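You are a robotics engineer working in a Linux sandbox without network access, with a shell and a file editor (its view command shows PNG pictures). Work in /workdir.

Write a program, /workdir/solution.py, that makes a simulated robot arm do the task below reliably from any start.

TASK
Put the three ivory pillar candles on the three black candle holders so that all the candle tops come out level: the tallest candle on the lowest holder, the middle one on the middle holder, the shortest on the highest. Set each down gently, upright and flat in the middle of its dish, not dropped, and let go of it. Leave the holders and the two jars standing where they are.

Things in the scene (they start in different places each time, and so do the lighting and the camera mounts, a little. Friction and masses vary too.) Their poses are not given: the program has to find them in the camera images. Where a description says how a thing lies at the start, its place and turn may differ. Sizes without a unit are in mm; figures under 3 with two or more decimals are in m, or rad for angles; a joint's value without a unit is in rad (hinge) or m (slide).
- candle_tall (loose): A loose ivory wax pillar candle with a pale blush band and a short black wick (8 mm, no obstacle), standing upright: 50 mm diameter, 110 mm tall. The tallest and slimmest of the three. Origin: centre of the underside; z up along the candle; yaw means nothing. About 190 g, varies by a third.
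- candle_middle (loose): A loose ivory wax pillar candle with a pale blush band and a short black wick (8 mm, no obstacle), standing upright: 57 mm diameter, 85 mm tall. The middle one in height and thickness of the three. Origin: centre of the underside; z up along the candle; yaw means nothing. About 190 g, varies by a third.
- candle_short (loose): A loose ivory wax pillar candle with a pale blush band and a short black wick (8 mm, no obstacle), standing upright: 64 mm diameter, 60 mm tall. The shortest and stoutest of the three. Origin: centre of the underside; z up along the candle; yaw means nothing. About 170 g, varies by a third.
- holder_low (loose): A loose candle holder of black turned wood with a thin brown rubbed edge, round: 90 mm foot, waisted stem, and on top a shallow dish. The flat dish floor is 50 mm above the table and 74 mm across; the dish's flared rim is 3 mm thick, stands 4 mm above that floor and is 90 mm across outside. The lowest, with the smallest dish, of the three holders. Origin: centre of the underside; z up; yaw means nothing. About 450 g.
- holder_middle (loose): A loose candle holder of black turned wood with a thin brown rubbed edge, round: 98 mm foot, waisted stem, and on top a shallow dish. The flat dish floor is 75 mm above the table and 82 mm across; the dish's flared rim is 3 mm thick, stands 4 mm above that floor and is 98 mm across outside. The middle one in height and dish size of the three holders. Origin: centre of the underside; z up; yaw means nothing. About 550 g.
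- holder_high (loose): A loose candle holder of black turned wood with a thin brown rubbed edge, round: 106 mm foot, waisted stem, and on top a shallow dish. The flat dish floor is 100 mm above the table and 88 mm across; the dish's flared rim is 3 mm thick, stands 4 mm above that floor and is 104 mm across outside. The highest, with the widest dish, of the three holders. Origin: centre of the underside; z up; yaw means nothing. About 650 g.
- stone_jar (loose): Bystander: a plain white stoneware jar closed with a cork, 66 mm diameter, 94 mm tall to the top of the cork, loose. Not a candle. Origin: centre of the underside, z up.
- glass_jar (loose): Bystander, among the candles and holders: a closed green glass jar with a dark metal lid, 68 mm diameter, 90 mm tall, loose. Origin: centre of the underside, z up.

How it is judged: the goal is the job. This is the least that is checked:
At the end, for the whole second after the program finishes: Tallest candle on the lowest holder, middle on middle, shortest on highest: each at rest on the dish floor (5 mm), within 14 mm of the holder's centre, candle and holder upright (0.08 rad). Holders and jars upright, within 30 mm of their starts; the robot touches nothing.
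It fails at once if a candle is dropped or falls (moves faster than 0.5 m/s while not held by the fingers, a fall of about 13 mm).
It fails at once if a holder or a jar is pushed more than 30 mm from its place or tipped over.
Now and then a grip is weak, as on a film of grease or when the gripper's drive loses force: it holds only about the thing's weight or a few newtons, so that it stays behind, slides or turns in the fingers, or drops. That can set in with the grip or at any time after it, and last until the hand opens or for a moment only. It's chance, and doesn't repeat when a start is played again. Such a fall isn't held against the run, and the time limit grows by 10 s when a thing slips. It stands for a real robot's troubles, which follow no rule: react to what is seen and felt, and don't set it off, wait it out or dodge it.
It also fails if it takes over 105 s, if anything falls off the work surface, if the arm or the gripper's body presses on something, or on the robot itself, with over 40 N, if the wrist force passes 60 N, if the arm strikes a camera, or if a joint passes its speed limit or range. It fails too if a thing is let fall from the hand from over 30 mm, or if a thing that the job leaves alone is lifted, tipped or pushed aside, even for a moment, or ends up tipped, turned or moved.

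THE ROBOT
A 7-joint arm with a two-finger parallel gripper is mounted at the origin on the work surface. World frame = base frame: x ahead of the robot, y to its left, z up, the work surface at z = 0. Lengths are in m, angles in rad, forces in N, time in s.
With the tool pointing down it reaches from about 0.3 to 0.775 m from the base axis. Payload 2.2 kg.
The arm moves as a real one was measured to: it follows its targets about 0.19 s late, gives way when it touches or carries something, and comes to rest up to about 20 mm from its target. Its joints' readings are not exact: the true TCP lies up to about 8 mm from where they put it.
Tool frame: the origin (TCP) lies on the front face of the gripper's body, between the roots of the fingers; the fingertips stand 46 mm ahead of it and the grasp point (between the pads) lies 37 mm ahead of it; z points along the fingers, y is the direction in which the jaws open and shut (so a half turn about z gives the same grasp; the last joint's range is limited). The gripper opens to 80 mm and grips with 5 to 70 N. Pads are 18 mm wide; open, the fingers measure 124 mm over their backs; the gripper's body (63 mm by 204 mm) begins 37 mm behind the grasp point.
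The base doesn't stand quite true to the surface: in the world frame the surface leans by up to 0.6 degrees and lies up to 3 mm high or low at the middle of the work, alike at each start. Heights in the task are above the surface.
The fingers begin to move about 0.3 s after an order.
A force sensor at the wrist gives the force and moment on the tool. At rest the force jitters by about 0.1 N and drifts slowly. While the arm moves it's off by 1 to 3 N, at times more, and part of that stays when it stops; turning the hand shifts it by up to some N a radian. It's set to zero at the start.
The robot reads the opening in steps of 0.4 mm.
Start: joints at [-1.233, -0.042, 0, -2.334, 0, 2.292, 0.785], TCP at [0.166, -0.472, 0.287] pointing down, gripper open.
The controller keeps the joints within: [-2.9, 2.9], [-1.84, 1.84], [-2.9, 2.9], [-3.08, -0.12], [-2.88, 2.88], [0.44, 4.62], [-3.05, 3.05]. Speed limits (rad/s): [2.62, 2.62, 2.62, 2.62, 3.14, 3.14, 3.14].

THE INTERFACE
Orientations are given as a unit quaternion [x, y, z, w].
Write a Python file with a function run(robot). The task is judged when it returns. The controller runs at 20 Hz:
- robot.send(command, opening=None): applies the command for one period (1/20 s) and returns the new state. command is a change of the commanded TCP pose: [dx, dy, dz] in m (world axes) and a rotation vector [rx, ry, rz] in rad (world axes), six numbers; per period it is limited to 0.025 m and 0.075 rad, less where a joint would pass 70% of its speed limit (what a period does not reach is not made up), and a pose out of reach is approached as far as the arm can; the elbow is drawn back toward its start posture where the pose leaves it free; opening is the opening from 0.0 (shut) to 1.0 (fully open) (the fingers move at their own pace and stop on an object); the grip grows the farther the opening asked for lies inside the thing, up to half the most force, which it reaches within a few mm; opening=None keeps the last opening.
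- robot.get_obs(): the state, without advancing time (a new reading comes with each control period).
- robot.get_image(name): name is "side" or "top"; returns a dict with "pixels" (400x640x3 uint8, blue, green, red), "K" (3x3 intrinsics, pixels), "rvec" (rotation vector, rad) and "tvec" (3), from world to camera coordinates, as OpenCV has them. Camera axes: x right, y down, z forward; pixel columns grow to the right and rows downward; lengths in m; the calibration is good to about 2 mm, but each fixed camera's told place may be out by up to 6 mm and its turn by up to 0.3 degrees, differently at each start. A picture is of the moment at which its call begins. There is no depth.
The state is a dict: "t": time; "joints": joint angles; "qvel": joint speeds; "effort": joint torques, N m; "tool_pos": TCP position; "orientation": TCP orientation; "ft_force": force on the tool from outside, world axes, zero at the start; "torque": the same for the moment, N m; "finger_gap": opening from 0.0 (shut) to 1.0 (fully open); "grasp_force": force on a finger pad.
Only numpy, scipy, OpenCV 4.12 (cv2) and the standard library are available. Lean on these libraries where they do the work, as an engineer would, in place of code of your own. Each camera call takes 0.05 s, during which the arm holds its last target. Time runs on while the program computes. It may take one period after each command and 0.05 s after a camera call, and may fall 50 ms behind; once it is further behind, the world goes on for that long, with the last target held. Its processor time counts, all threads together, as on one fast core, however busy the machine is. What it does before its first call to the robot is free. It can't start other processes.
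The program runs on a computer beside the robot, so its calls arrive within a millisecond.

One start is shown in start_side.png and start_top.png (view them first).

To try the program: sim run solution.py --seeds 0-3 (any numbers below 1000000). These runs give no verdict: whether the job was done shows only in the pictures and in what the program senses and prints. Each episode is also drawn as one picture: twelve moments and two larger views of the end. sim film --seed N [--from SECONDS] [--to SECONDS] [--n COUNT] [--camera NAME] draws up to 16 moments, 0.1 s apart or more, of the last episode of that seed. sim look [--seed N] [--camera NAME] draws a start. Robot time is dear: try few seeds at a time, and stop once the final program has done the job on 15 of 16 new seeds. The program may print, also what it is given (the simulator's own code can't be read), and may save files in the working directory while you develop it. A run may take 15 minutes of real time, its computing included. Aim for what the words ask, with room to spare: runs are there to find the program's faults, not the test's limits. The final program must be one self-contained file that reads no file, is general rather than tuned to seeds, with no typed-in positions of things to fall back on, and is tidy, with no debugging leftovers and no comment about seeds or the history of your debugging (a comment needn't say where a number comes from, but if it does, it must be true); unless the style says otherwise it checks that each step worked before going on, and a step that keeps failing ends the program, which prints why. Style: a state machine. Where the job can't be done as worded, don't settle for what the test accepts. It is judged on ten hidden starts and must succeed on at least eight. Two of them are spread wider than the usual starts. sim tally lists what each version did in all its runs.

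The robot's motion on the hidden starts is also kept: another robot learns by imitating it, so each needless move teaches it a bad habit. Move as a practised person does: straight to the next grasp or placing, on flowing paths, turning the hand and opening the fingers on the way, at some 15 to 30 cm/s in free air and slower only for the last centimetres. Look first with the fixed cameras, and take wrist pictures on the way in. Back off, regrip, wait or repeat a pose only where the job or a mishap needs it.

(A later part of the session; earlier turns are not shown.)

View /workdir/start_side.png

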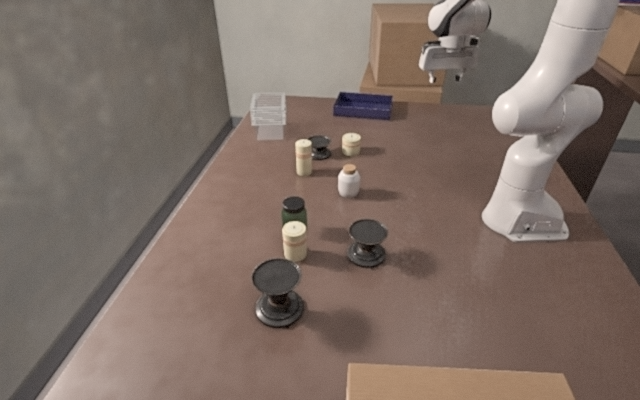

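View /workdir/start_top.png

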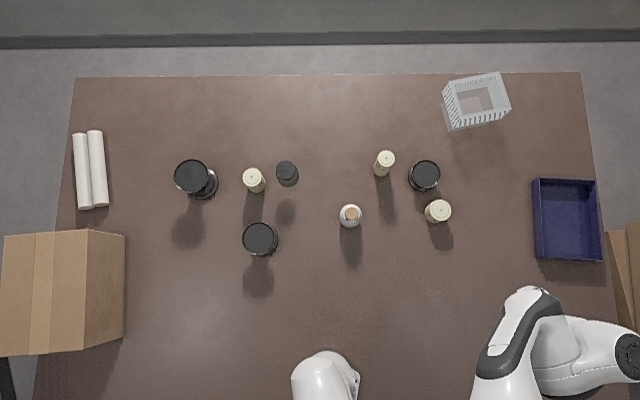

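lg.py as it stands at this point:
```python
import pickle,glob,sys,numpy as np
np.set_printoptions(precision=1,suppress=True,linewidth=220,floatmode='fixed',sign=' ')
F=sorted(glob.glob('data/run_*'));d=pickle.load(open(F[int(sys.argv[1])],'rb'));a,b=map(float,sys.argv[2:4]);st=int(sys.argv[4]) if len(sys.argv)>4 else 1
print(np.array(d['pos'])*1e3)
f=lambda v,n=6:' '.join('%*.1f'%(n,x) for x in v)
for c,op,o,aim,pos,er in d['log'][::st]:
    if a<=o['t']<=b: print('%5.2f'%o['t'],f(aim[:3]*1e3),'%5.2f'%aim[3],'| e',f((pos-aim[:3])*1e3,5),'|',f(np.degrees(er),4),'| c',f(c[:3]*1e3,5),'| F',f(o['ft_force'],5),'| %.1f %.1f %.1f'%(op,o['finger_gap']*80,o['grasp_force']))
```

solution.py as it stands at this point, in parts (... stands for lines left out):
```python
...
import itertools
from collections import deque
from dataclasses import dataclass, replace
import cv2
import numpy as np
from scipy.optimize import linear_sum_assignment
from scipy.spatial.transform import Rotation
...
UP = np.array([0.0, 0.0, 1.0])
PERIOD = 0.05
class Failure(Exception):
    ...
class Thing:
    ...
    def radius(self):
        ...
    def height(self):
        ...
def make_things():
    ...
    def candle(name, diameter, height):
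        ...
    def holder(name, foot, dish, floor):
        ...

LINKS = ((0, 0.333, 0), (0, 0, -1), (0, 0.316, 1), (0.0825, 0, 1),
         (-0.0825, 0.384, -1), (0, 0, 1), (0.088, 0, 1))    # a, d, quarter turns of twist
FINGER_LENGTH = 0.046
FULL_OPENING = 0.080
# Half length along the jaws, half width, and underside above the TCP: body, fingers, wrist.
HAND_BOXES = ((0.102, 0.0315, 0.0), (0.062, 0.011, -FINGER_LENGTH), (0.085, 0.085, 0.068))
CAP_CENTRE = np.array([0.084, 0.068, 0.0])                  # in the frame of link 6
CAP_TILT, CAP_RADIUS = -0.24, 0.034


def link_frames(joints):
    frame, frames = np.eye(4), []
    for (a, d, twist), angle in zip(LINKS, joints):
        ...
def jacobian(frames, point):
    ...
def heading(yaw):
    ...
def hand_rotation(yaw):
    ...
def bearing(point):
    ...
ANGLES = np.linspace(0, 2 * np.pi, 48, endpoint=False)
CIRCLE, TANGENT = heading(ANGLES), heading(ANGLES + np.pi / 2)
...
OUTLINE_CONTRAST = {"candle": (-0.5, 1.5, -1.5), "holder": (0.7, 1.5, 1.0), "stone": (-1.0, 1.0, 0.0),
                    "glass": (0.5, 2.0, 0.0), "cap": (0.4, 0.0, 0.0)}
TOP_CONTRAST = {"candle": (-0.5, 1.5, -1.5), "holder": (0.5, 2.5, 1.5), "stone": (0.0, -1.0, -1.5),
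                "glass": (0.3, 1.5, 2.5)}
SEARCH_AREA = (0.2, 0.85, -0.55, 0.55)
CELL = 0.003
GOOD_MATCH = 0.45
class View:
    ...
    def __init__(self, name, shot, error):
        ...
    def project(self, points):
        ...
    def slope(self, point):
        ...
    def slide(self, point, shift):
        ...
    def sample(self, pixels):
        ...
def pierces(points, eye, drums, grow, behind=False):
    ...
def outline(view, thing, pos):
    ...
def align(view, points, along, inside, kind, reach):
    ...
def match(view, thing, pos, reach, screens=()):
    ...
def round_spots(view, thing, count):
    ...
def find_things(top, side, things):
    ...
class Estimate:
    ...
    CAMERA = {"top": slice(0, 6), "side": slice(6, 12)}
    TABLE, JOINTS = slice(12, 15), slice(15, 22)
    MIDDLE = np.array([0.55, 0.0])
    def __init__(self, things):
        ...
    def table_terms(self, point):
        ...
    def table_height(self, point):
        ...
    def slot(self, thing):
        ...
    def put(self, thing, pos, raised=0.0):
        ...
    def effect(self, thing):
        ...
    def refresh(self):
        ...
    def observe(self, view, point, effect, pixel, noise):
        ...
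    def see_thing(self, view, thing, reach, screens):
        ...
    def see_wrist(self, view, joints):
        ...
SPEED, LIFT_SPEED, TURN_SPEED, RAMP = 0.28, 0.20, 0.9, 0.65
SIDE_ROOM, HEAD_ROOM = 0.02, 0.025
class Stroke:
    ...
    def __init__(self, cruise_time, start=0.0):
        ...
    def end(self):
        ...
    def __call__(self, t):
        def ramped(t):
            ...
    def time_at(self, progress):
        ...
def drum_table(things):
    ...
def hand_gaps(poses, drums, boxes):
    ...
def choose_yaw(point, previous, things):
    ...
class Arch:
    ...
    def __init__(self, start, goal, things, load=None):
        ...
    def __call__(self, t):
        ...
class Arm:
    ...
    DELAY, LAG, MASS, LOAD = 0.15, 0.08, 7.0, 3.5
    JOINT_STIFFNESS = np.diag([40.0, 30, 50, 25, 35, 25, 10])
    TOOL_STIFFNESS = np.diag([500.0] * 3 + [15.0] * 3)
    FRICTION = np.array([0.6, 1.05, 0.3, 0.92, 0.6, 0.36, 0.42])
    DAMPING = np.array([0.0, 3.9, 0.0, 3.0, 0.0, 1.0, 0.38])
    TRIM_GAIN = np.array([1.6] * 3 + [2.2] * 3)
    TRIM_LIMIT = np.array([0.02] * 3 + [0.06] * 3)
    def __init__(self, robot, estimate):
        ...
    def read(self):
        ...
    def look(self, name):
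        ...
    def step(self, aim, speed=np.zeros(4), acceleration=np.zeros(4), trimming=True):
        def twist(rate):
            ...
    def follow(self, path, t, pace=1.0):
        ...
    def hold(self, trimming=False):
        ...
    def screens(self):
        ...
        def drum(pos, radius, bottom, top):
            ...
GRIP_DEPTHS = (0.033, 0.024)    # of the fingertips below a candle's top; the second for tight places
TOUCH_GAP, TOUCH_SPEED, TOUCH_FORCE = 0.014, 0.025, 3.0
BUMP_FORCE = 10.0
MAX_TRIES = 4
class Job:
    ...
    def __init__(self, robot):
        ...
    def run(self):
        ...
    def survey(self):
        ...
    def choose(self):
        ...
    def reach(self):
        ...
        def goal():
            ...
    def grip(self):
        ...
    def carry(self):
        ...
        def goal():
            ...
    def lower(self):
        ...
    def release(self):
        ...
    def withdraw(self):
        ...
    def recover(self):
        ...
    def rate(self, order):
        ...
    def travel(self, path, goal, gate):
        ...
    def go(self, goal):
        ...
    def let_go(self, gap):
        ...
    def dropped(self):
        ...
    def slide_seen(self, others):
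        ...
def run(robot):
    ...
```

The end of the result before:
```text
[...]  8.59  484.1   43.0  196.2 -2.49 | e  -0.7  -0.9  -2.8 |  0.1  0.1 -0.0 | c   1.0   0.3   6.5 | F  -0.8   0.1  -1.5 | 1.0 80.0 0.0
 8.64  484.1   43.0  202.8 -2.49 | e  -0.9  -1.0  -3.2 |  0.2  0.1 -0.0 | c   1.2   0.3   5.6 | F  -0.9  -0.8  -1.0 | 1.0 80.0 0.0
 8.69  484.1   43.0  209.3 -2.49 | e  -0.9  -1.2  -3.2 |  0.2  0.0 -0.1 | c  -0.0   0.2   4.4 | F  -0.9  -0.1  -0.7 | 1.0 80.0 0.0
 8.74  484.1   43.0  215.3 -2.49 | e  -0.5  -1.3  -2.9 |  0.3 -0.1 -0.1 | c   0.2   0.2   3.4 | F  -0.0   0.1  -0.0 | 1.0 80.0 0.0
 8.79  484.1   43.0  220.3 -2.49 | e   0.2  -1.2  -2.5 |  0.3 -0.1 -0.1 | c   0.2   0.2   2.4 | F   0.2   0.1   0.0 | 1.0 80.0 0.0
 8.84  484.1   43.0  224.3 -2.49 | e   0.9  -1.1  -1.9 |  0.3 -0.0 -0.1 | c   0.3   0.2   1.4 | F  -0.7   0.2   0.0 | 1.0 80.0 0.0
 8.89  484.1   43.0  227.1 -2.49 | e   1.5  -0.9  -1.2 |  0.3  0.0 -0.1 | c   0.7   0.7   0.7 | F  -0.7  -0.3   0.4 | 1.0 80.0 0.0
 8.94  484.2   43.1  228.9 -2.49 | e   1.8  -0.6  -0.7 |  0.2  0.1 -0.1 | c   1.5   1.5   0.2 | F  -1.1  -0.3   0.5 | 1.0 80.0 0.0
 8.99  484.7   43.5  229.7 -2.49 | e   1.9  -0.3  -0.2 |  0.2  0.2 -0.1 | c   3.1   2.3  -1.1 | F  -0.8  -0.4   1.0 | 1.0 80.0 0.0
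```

```bash
cd /workdir; cat > an.py <<'E'
from solution import *
import pickle,glob,sys
np.set_printoptions(precision=1,suppress=True,linewidth=200,floatmode='fixed',sign=' ')
for f in sorted(glob.glob('old/run_*')+glob.glob('data/run_*'))[int(sys.argv[1]):]:
    d=pickle.load(open(f,'rb'));print(f)
    for n,o,im in d['ims'][2:]:
        if n!='top':continue
        v=View(n,im,np.zeros(6));F=link_frames(o['joints']);link=F[5,:3,:3];c=F[5,:3,3]+link@CAP_CENTRE
        pl=np.array([link@heading(CAP_TILT),link[:,2],np.zeros(3)]);sh,sc=align(v,c+CAP_RADIUS*CIRCLE@pl,TANGENT@pl,c,'cap',9)
        vel=jacobian(F[:6],c)[:3]@o['qvel'][:6]
        print('%5.2f'%o['t'],c*1e3,'off',(v.slide(c,sh)-c)[:2]*1e3,'%.2f'%sc,'vel',vel*1e3,'appar',np.linalg.solve(v.slope(c)[:,:2],v.slope(c)@vel)*1e3)
E
python3 an.py 0
```

View /workdir/pics/film_25_0.png

```text
data/run_1799217972906452847.pkl
 2.59 [363.6 -50.6 527.5] off [ 8.0 -0.1] 0.72 vel [151.6 233.3  -7.7] appar [ 150.7  234.1]
 3.54 [ 477.5  165.5  386.2] off [ 7.9  3.6] 0.70 vel [  61.1  100.6 -227.4] appar [  3.5  55.7]
 6.04 [ 476.1  169.9  446.6] off [ 8.4  3.1] 0.68 vel [  1.3 -84.9   0.8] appar [  1.5 -84.7]
 6.64 [ 480.2   60.1  448.2] off [ 8.4  1.9] 0.67 vel [   1.0 -150.2    3.6] appar [   2.0 -150.0]
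 9.19 [ 483.2   46.0  472.1] off [ 8.0  1.8] 0.68 vel [ 39.6  44.2   7.3] appar [ 41.8  44.5]
10.14 [ 596.2  154.3  456.6] off [ 8.7  2.7] 0.63 vel [  74.1   71.5 -101.8] appar [ 28.3  51.0]
13.04 [ 588.1  103.8  475.2] off [ 8.4  2.0] 0.62 vel [ -58.7 -255.7   14.7] appar [ -52.1 -253.8]
13.99 [ 517.9 -127.6  464.9] off [ 8.4  0.6] 0.68 vel [ -47.7 -134.9  -95.8] appar [ -80.3 -115.0]
17.29 [ 554.3  106.8  473.3] off [ 8.3  2.2] 0.60 vel [ 50.6 275.4  -6.8] appar [  47.9  274.5]
18.24 [ 592.8  354.5  442.5] off [ 9.0  3.5] 0.65 vel [  27.5  143.0 -158.8] appar [-41.7  66.6]
21.79 [546.1 -54.7 556.6] off [ 8.6  1.1] 0.62 vel [ -32.0 -274.7    2.4] appar [ -31.0 -274.9]
22.74 [ 519.5 -296.5  534.5] off [ 7.8 -0.8] 0.66 vel [ -13.1 -155.4 -135.2] appar [-64.7 -87.1]
27.79 [ 249.4 -444.4  541.3] off [ 5.8 -1.7] 0.69 vel [-23.6 -12.9   0.4] appar [-23.6 -13.3]
old/run_1799217790348803530.pkl
 2.90 [ 411.8   51.5  512.9] off [ 8.7  1.4] 0.69 vel [  99.0  297.9 -126.6] appar [  73.7  290.6]
 3.60 [ 487.7  195.6  344.4] off [ 8.0  4.1] 0.68 vel [  22.7   19.0 -297.9] appar [-52.5 -47.9]
 8.30 [ 253.3 -453.0  537.2] off [ 6.0 -1.6] 0.69 vel [ 36.6  46.4  22.3] appar [ 35.5  29.4]
old/run_1799217796618406709.pkl
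 1.38 [ 325.5 -312.7  526.8] off [-0.8  7.0] 0.63 vel [231.9 239.7  -4.4] appar [ 231.5  242.0]
 2.08 [ 449.3 -213.2  405.5] off [-1.0  8.4] 0.65 vel [  24.6   10.6 -221.3] appar [-28.1  79.5]
 5.47 [ 496.6  141.5  484.2] off [-1.7  8.4] 0.75 vel [  34.7  251.3    7.2] appar [  37.1  252.6]
 6.17 [ 519.2  299.6  445.9] off [-2.8 10.3] 0.69 vel [  48.9   -6.4 -273.6] appar [ -46.3 -109.9]
11.88 [ 254.5 -452.5  535.9] off [-0.3  8.1] 0.60 vel [ 43.1  47.4  21.3] appar [ 42.7  31.4]
```

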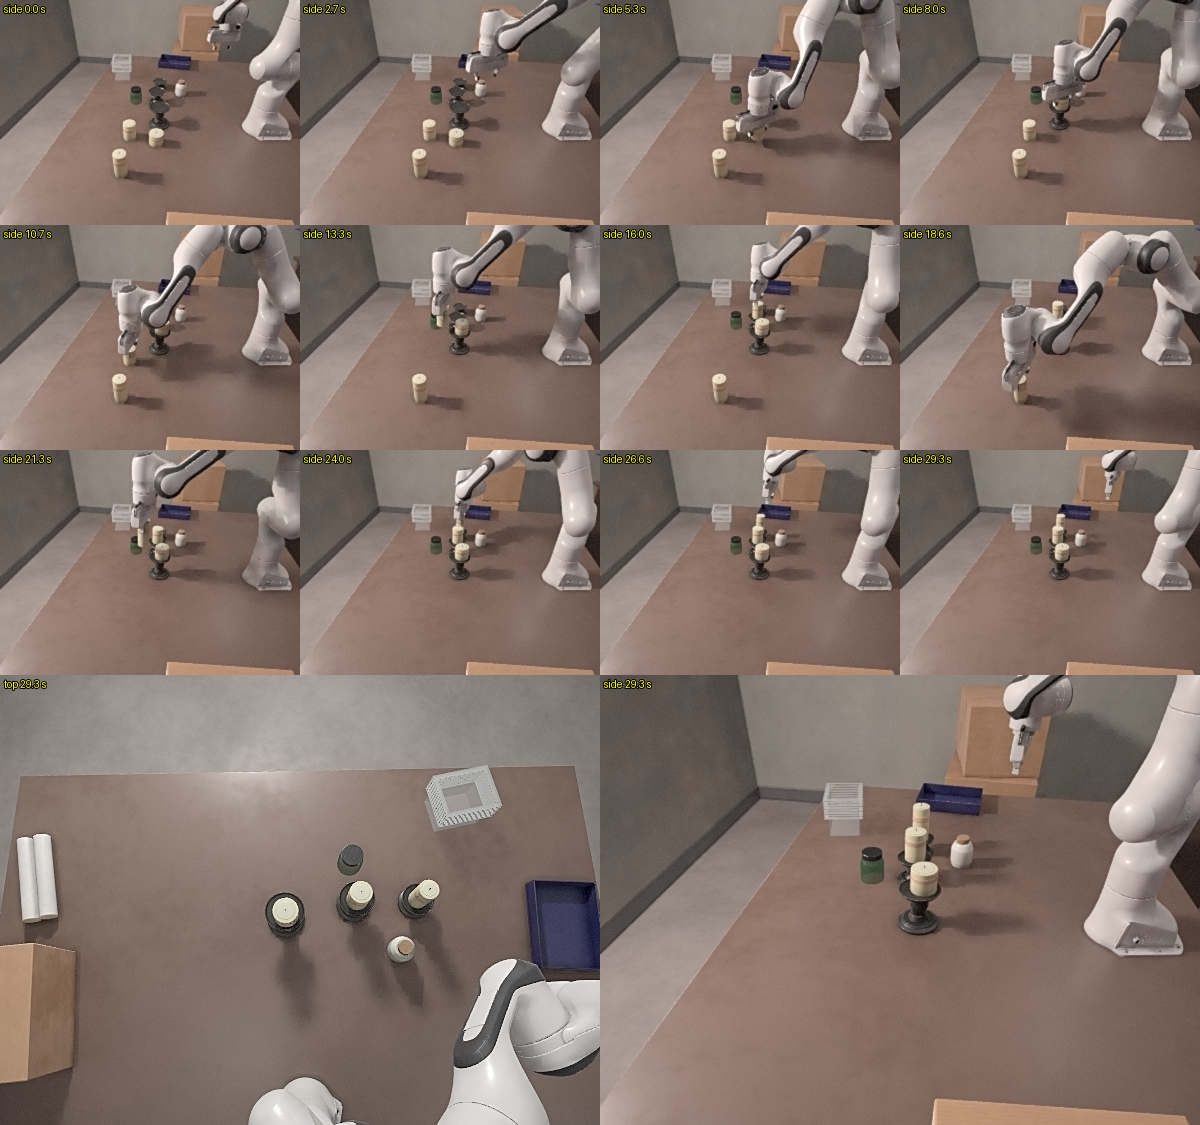

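```bash
cd /workdir; sed -i 's/np.array(\[0.084, 0.068, 0.0\])/np.array([0.090, 0.068, 0.0])/' solution.py; cat solution.py harness.py > dev.py; sim run dev.py --seeds 1-6 | grep -v -E " (choose|grip|lower|release|carry|survey)$"
```

```text
seed 1: ran (29.14 s, 0.24 s of it while the program computed)
  peaks (forces smoothed over 0.04 s; joint_speed as a share of its limit): {'wrist_N': 5.57, 'joint_speed': 0.26}
  printed:
      0.1 s  reach
             wrist not seen
             held 0.20470023155212402 [17.   3.3]
             touch -2.2 mm from the expected height
      8.2 s  reach
             held 0.2229011207818985 [3.2 3.5]
             touch -1.5 mm from the expected height
     15.4 s  reach
             held None [-0. -0.]
             touch +5.3 mm from the expected height
     23.7 s  withdraw
    x [ 3.5 -4.5  4.2  3.   1.9 -0.1  0.3 -0.3  0.7  0.6  1.  -0.2 -0.1 -4.4
     -0.4  0.9  0.1  1.  -2.1 -0.2  0.1  0. ]
    FINAL tall candle [ 0.3 -5.1] 0.78
    FINAL middle candle [-1.4 -1. ] 0.81
    FINAL short candle [2.2 4.3] 0.77
seed 2: ran (26.77 s, 0.17 s of it while the program computed)
  peaks (forces smoothed over 0.04 s; joint_speed as a share of its limit): {'wrist_N': 5.82, 'joint_speed': 0.4}
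  printed:
      0.1 s  reach
             held 0.4031810760498047 [-0.5 -3.8]
             touch +0.6 mm from the expected height
      7.9 s  reach
             held 0.5968579053878784 [-0.9 -3.7]
             touch +2.4 mm from the expected height
     14.9 s  reach
             held 0.6083754301071167 [-1.7 -0. ]
             touch +2.0 mm from the expected height
     21.9 s  withdraw
    x [-2.6 -0.4 -0.3  1.  -1.6 -1.6 -2.1 -2.1  1.6  1.9 -0.6  4.3 -1.2 -2.5
     -1.1  1.3 -0.   0.6 -1.5  0.1  0.4  0. ]
    FINAL tall candle [3.7 0.6] 0.79
    FINAL middle candle [ 1.6 -1.1] 0.78
    FINAL short candle [2.7 0.6] 0.82
seed 3: ran (25.18 s, 0.18 s of it while the program computed)
  peaks (forces smoothed over 0.04 s; joint_speed as a share of its limit): {'wrist_N': 5.73, 'joint_speed': 0.46}
  printed:
      0.1 s  reach
             held 0.533080518245697 [-0.5 -1.2]
             touch +1.4 mm from the expected height
      7.3 s  reach
             held 0.49516257643699646 [-4.   7.5]
             touch +2.5 mm from the expected height
     14.4 s  reach
     18.4 s  recover
    stopped: lost
    x [ 1.1  0.5  1.2 -2.5 -0.9  1.6 -0.5 -0.6 -0.4 -1.9 -1.1 -0.5 -0.2  3.7
     -9.3  0.4 -1.6  0.9 -1.7 -0.1  0.3  0. ]
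    FINAL tall candle [-2.  -4.6] 0.79
    FINAL middle candle [-3. -2.] 0.8
    FINAL short candle [ -5.5 -17.4] 0.24
seed 4: ran (25.72 s, 0.22 s of it while the program computed)
  peaks (forces smoothed over 0.04 s; joint_speed as a share of its limit): {'wrist_N': 5.86, 'joint_speed': 0.39}
  printed:
      0.1 s  reach
             held None [-0. -0.]
             touch +1.5 mm from the expected height
      8.7 s  reach
             held 0.5818480253219604 [-0.1 -4.6]
             touch +4.0 mm from the expected height
     15.5 s  reach
     19.3 s  recover
    stopped: lost
    x [ 3.5 -0.5  6.   0.7  1.1 -4.4  1.2 -0.4  2.2  1.7  1.5  3.6 -0.3 -3.7
      2.6  0.1  0.1  0.9 -3.1 -0.1  0.5  0. ]
    FINAL tall candle [1.9 3. ] 0.77
    FINAL middle candle [-17.9  15.2] 0.24
    FINAL short candle [0.3 0. ] 0.77
seed 5: ran (28.03 s, 0.33 s of it while the program computed)
  peaks (forces smoothed over 0.04 s; joint_speed as a share of its limit): {'wrist_N': 6.13, 'joint_speed': 0.41}
  printed:
      0.1 s  reach
             held 0.6091018915176392 [-2.5  2.1]
             touch +0.2 mm from the expected height
      7.7 s  reach
             held None [-0. -0.]
             touch +1.5 mm from the expected height
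     14.6 s  reach
             held 0.4807527959346771 [-0.7  5.7]
             touch -0.6 mm from the expected height
     21.9 s  withdraw
    x [ 1.8 -0.9  4.8  0.   0.4 -2.1  0.6 -1.4 -0.2 -0.1  1.5  0.9 -0.4 -4.9
     -3.3 -0.1 -0.9  0.4 -2.4  0.1  0.4  0. ]
    FINAL tall candle [ 0.6 -1.8] 0.76
    FINAL middle candle [ 0.1 -2.4] 0.78
    FINAL short candle [-0.6  1.8] 0.8
seed 6: ran (29.92 s, 0.22 s of it while the program computed)
  peaks (forces smoothed over 0.04 s; joint_speed as a share of its limit): {'wrist_N': 6.78, 'joint_speed': 0.47}
  printed:
      0.1 s  reach
             held 0.5407794117927551 [1.1 5.4]
             touch +2.3 mm from the expected height
      8.9 s  reach
             held 0.501442551612854 [-1.3  0.3]
             touch +1.2 mm from the expected height
     16.1 s  reach
             held None [-0. -0.]
             touch +2.3 mm from the expected height
     23.3 s  withdraw
    x [  3.4  -1.4   1.6  -3.3   0.2   3.6  -0.2  -2.8  -0.5  -1.    0.   -2.3
      -0.8  -1.6 -10.3   1.5  -1.5   1.3  -2.3  -0.2   0.6   0. ]
    FINAL tall candle [ 1.5 -1.7] 0.74
    FINAL middle candle [-0.8  2.2] 0.74
    FINAL short candle [1.1 0.8] 0.71
seed 1 drawn, picture: /workdir/pics/film_31_1.png
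seed 2 drawn, picture: /workdir/pics/film_31_2.png
seed 3 drawn, picture: /workdir/pics/film_31_3.png
seed 4 drawn, picture: /workdir/pics/film_31_4.png
seed 5 drawn, picture: /workdir/pics/film_31_5.png
seed 6 drawn, picture: /workdir/pics/film_31_6.png
6 run
```

```bash
cd /workdir; cat > ls.py <<'E'
import pickle,glob
for i,f in enumerate(sorted(glob.glob('data/run_*'))):
    d=pickle.load(open(f,'rb'));print(i,'%.2f'%d['log'][-1][2]['t'])
E
python3 ls.py; for i in 1 2 3 4 5 6; do python3 lg.py $i 0 40 | awk -v i=$i 'NF>20 && $(NF-2)=="0.0" && $(NF-1)<45 {print i, $1; exit}'; done
```

View /workdir/pics/film_31_3.png

View /workdir/pics/film_31_4.png

```text
0 27.79
1 27.65
2 25.38
3 24.32
4 23.78
5 26.48
6 28.52
```

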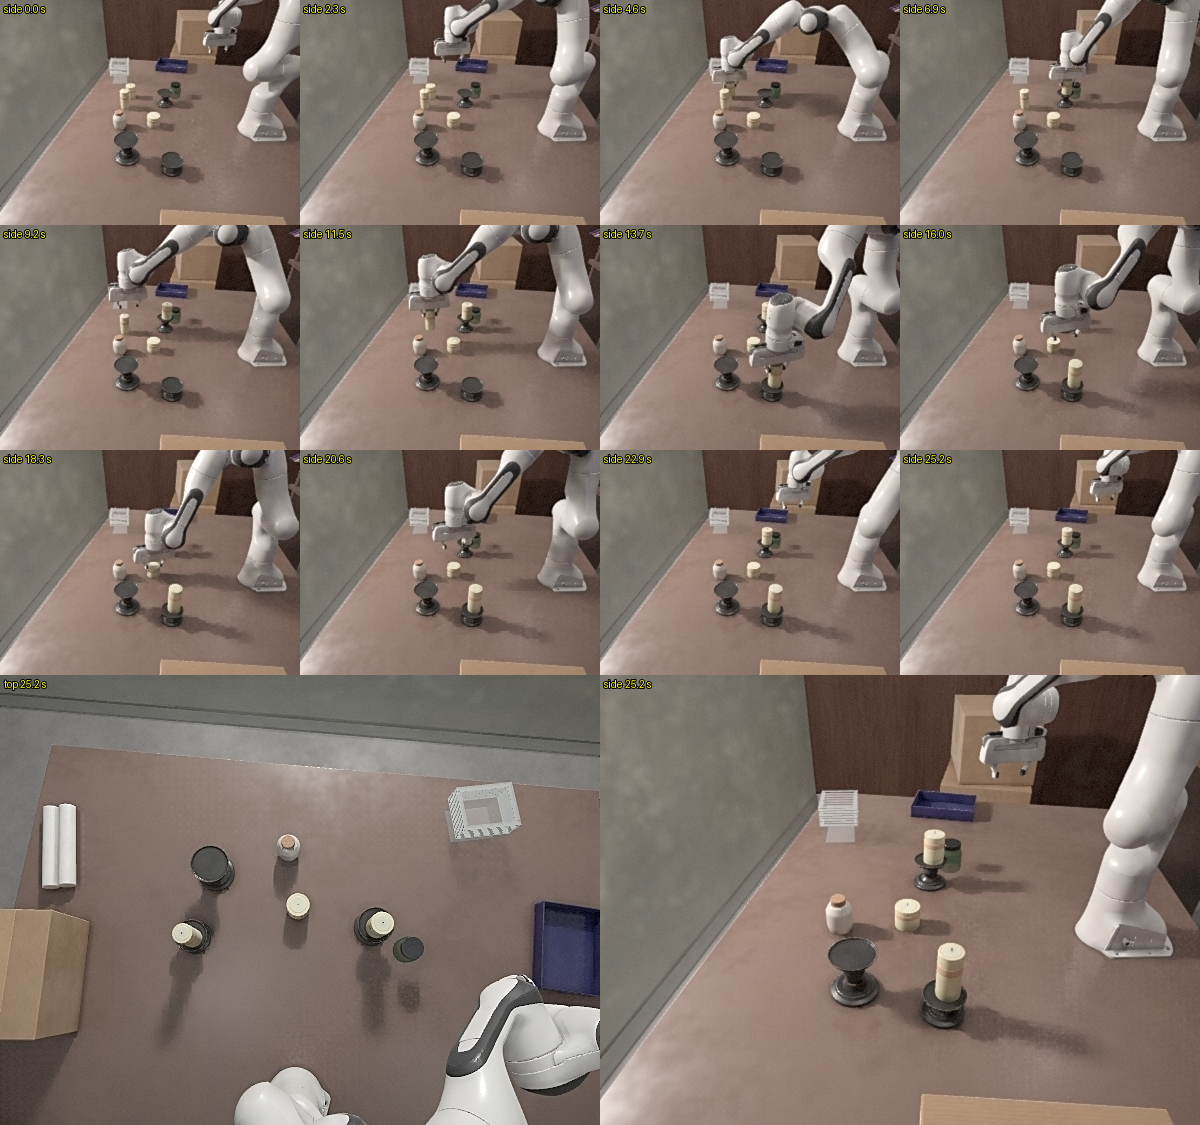

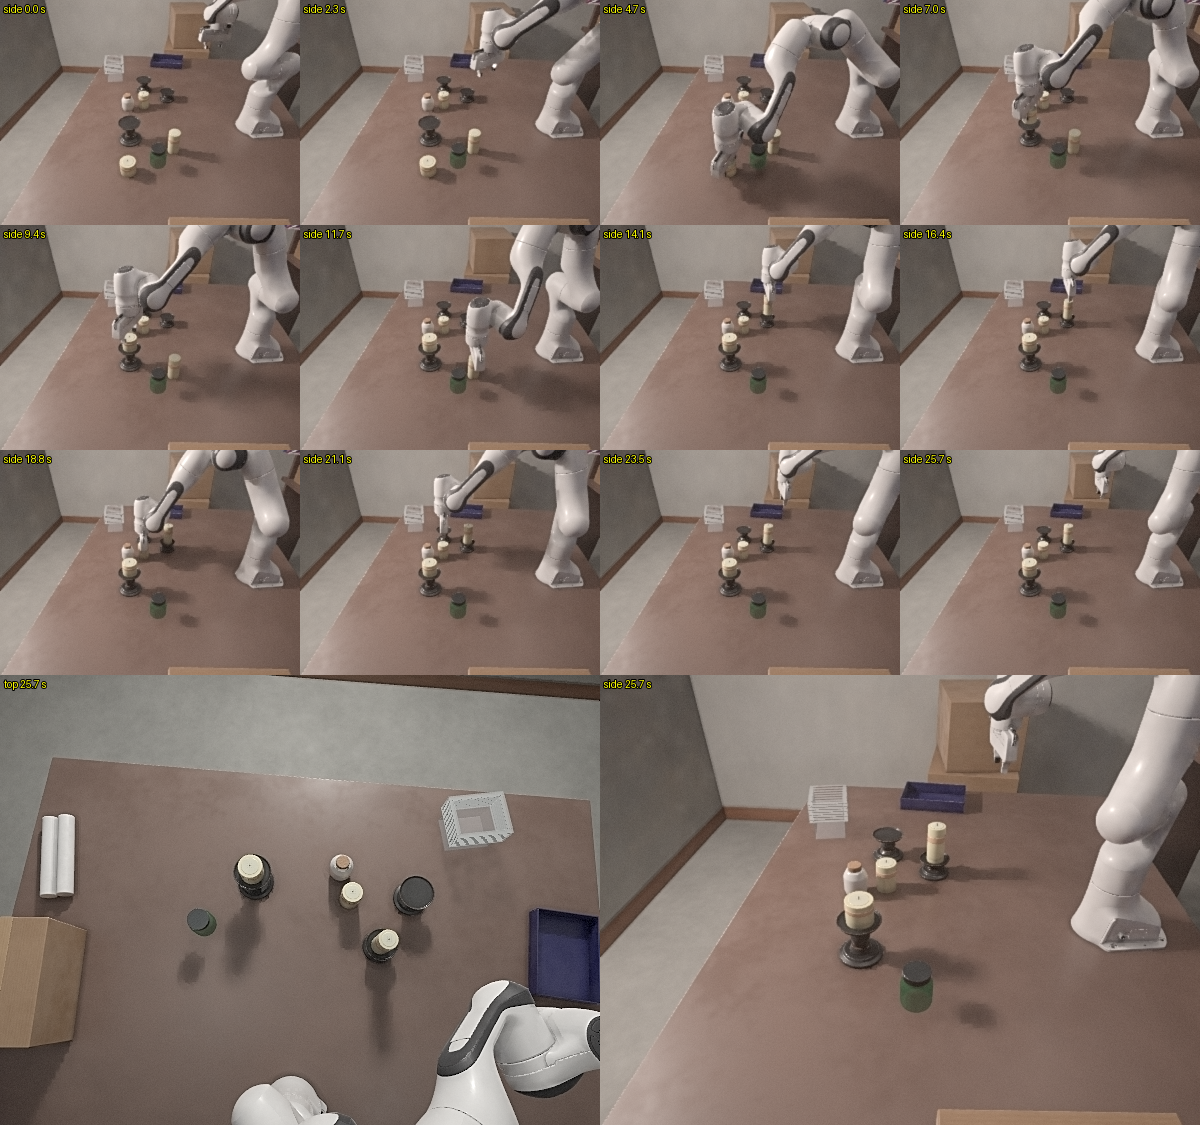

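```bash
cd /workdir; python3 lg.py 3 17.3 19 | cut -c1-35,95-;  python3 lg.py 4 18.2 19.9| cut -c1-35,95-; python3 an.py 1 | head -16
```

```text
[[ 431.5 -209.4   49.6]
 [ 564.3 -122.1   -0.6]
 [ 592.7  158.3  100.0]
 [ 431.0 -209.6   -0.3]
 [ 579.9 -296.0   -1.1]
 [ 591.9  157.3    0.0]
 [ 648.9  -88.4   -0.8]
 [ 455.2  289.5    0.9]]
17.32  564.2 -122.2  174.2 -1.43 | | F   1.6   0.8   1.3 | 1.0 80.0 0.0
17.37  564.4 -122.1  164.2 -1.43 | | F   1.8  -0.1   1.5 | 1.0 80.0 0.0
17.42  564.4 -122.1  154.3 -1.43 | | F   1.4  -0.6   0.7 | 1.0 80.0 0.0
17.47  564.4 -122.1  144.6 -1.43 | | F   1.8  -1.0  -0.2 | 1.0 80.0 0.0
17.52  564.3 -122.1  135.4 -1.43 | | F   0.9   0.4   0.1 | 1.0 80.0 0.0
17.57  564.3 -122.1  127.0 -1.43 | | F   1.0   0.3   0.4 | 1.0 80.0 0.0
17.62  564.3 -122.1  119.6 -1.43 | | F   1.4  -0.7  -0.0 | 1.0 80.0 0.0
17.67  564.3 -122.1  113.3 -1.43 | | F   2.0  -0.1  -0.7 | 1.0 80.0 0.0
17.72  564.3 -122.1  108.1 -1.43 | | F   1.7   0.2  -0.4 | 1.0 80.0 0.0
17.77  564.3 -122.1  104.0 -1.43 | | F   1.7  -0.3  -0.4 | 1.0 80.0 0.0
17.82  564.3 -122.1  101.0 -1.43 | | F   0.8  -0.4  -0.2 | 1.0 80.0 0.0
17.87  564.3 -122.1   99.1 -1.43 | | F   1.0  -0.1  -0.5 | 1.0 80.0 0.0
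17.92  564.3 -122.1   98.0 -1.43 | | F   1.1  -0.1  -0.4 | 1.0 80.0 0.0
17.97  564.3 -122.1   97.5 -1.43 | | F   1.1  -0.1  -0.1 | 1.0 80.0 0.0
18.02  564.3 -122.1   97.4 -1.43 | | F   1.3  -0.0  -0.2 | 0.0 80.0 0.0
18.07  564.3 -122.1   97.4 -1.43 | | F   1.2  -0.3   0.2 | 0.0 80.0 0.0
18.12  564.3 -122.1   97.4 -1.43 | | F   1.6  -0.3   0.1 | 0.0 80.0 0.0
18.17  564.3 -122.1   97.4 -1.43 | | F   1.4  -0.4   0.2 | 0.0 80.0 0.0
18.22  564.3 -122.1   97.4 -1.43 | | F   1.3  -0.6  -0.0 | 0.0 80.0 0.0
18.27  564.3 -122.1   97.4 -1.43 | | F   1.2  -0.6  -0.1 | 0.0 80.0 0.0
18.32  564.3 -122.1   97.4 -1.43 | | F   1.1  -0.5  -0.1 | 0.0 77.7 0.0
18.37  564.3 -122.1   97.4 -1.43 | | F   1.2  -0.6  -0.1 | 0.0 74.0 0.0
18.42  564.3 -122.1   97.4 -1.43 | | F   1.2  -0.6   0.1 | 0.0 69.1 0.0
18.47  564.3 -122.1   97.4 -1.43 | | F   1.2  -0.3   0.1 | 0.0 64.3 0.0
18.52  564.3 -122.1   97.4 -1.43 | | F   1.3  -1.1  -0.1 | 0.0 59.4 0.1
18.57  564.3 -122.1   97.4 -1.43 | | F   0.9  -0.3   0.5 | 0.0 56.0 35.0
18.62  564.3 -122.1   97.4 -1.43 | | F   0.9  -0.4   0.3 | 0.0 56.0 35.0
18.67  564.3 -122.1   97.4 -1.43 | | F   0.9  -0.1   0.5 | 0.0 56.0 35.0
18.72  564.3 -122.1   97.5 -1.43 | | F   0.6  -0.1   0.3 | 0.0 56.0 35.0
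18.77  564.3 -122.1   97.9 -1.43 | | F   1.1  -0.3  -0.3 | 0.0 56.4 11.8
18.82  564.3 -122.1   98.9 -1.43 | | F   0.9   0.1  -0.3 | 0.0 56.4 7.4
18.87  564.3 -122.1  100.8 -1.43 | | F   1.2  -0.5  -0.4 | 0.0 56.0 7.0
18.92  564.3 -122.1  103.7 -1.43 | | F   0.4  -0.1  -1.3 | 0.0 56.0 6.9
18.97  564.3 -122.1  107.7 -1.43 | | F   1.3  -0.3  -0.9 | 0.0 56.0 6.9
[[ 388.0  318.2   46.2]
 [ 458.7 -176.4   76.1]
 [ 501.5   36.0   -0.7]
 [ 388.1  318.3   -3.8]
 [ 458.4 -175.1    1.1]
 [ 580.5  283.5   -2.7]
 [ 668.2   79.0   -0.5]
 [ 407.4 -273.2    1.8]]
18.23  501.5   36.0  100.5 -2.72 | | F   0.6  -0.1  -2.2 | 0.0 62.8 12.2
18.28  501.5   36.0  108.7 -2.72 | | F   0.6   0.2  -2.2 | 0.0 62.8 12.2
18.33  501.6   36.2  117.7 -2.72 | | F   0.0   0.9  -1.5 | 0.0 62.8 12.2
18.38  501.8   36.9  127.3 -2.72 | | F  -0.4  -0.4  -0.7 | 0.0 57.9 0.0
18.43  501.8   36.9  127.3 -2.72 | | F  -0.5  -0.1  -0.2 | 1.0 48.2 0.0
18.48  501.8   36.9  127.3 -2.72 | | F   0.3   0.7   1.5 | 1.0 38.1 0.0
18.53  501.8   36.9  127.3 -2.72 | | F   1.4   0.7   2.6 | 1.0 28.0 0.0
18.58  501.8   36.9  127.3 -2.72 | | F   0.6   0.0   1.7 | 1.0 18.3 0.0
18.63  501.8   36.9  127.3 -2.72 | | F   0.7   0.0   0.4 | 1.0 8.2 0.0
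18.68  501.8   36.9  127.3 -2.72 | | F  -0.3   0.2  -0.6 | 1.0 3.0 0.0
18.73  501.8   36.9  127.3 -2.72 | | F   0.0   0.1  -0.8 | 1.0 5.2 0.0
18.78  501.8   36.9  127.3 -2.72 | | F  -0.3  -0.1  -0.9 | 1.0 9.0 0.0
18.83  501.8   36.9  127.3 -2.72 | | F   0.2  -0.2  -0.5 | 1.0 13.8 0.0
18.88  501.8   36.9  127.3 -2.72 | | F   0.1   0.1  -0.7 | 1.0 18.7 0.0
18.93  501.8   36.9  127.3 -2.72 | | F  -0.1  -0.3  -0.3 | 1.0 23.5 0.0
18.98  501.8   36.9  127.3 -2.72 | | F   0.2   0.1  -0.0 | 1.0 28.4 0.0
19.03  501.8   36.9  127.3 -2.72 | | F  -0.0  -0.2  -0.0 | 1.0 33.3 0.0
19.08  501.8   36.9  127.3 -2.72 | | F   0.1  -0.1  -0.2 | 1.0 38.5 0.0
19.13  501.8   36.9  127.3 -2.72 | | F   0.1   0.2  -0.1 | 1.0 43.3 0.0
19.18  501.8   36.9  127.3 -2.72 | | F  -0.1  -0.2  -0.1 | 1.0 48.2 0.0
19.23  501.8   36.9  127.3 -2.72 | | F  -0.2  -0.1  -0.4 | 1.0 53.1 0.0
19.28  501.8   36.9  127.3 -2.72 | | F   0.0  -0.1  -0.2 | 1.0 58.3 0.0
19.33  501.8   36.9  127.3 -2.72 | | F  -0.0  -0.1  -0.1 | 1.0 63.1 0.0
19.38  501.8   36.9  127.3 -2.72 | | F  -0.0  -0.2  -0.2 | 1.0 68.0 0.0
19.43  501.8   36.9  127.3 -2.72 | | F   0.0  -0.2  -0.0 | 1.0 73.2 0.0
19.48  501.8   36.9  127.3 -2.72 | | F   0.1  -0.1  -0.1 | 1.0 77.3 0.0
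19.53  501.8   36.9  127.3 -2.72 | | F  -0.0  -0.2  -0.0 | 1.0 79.2 0.0
19.58  501.8   36.9  127.4 -2.72 | | F   0.1  -0.1  -0.3 | 1.0 79.6 0.0
19.63  501.8   36.9  127.9 -2.72 | | F   0.1  -0.1  -0.2 | 1.0 80.0 0.0
19.68  501.8   36.9  129.0 -2.72 | | F   0.1  -0.0   0.1 | 1.0 80.0 0.0
19.73  501.8   36.9  131.1 -2.72 | | F   0.1  -0.1  -0.1 | 1.0 80.0 0.0
19.78  501.8   36.9  134.2 -2.72 | | F   0.1  -0.3  -0.4 | 1.0 80.0 0.0
19.83  501.8   36.9  138.4 -2.72 | | F   0.2  -0.3  -0.7 | 1.0 80.0 0.0
19.88  501.8   36.9  143.8 -2.72 | | F  -0.1   0.2  -1.0 | 1.0 80.0 0.0
data/run_1799218053392464330.pkl
 1.15 [ 257.4 -391.9  526.0] off [-4.9 12.3] 0.41 vel [ 200.5  198.2   13.2] appar [ 200.3  189.7]
 2.10 [ 431.3 -226.7  446.5] off [-6.4 10.1] 0.55 vel [ 111.1   71.0 -197.2] appar [  66.3  139.5]
 5.70 [ 486.3   25.5  489.5] off [-7.3  7.2] 0.71 vel [  55.7  260.3    1.8] appar [  56.3  260.3]
 6.65 [ 529.5  271.6  466.8] off [-7.3  6.4] 0.71 vel [  24.0  143.3 -126.0] appar [-23.0  99.2]
 9.75 [ 557.9  174.1  473.9] off [-7.4  6.8] 0.72 vel [  57.9 -283.1    8.3] appar [  61.4 -281.3]
10.70 [609.1 -67.6 425.0] off [-7.8  8.9] 0.64 vel [  36.7 -131.1 -198.6] appar [ -54.4 -106.4]
12.75 [613.2 -82.6 406.6] off [-7.7  9.1] 0.62 vel [-31.3  66.7 183.9] appar [ 52.0  40.7]
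13.65 [ 547.7  103.8  452.1] off [-7.9  7.3] 0.71 vel [-46.6 131.9  -6.6] appar [-49.1 131.2]
16.85 [ 499.3  184.3  472.8] off [-7.2  6.5] 0.71 vel [-167.5  217.0    7.7] appar [-164.9  218.8]
17.80 [ 345.0  371.7  425.7] off [-7.0  5.0] 0.73 vel [ -79.6   89.5 -200.4] appar [-100.6   -3.6]
21.55 [ 528.5   25.7  506.3] off [-7.5  7.6] 0.69 vel [ 136.0 -254.8   -0.9] appar [ 135.7 -254.8]
22.50 [ 639.3 -195.0  463.9] off [-8.3  9.2] 0.50 vel [  64.4 -119.2 -164.7] appar [-22.4 -67.8]
27.65 [ 252.2 -449.2  542.1] off [-4.7 12.4] 0.43 vel [-31.0 -16.9   0.4] appar [-31.0 -17.1]
data/run_1799218057209692246.pkl
 2.12 [ 353.6 -137.9  524.9] off [ 2.8  0.9] 0.71 vel [ 118.6  248.0   13.1] appar [ 120.1  244.4]
```

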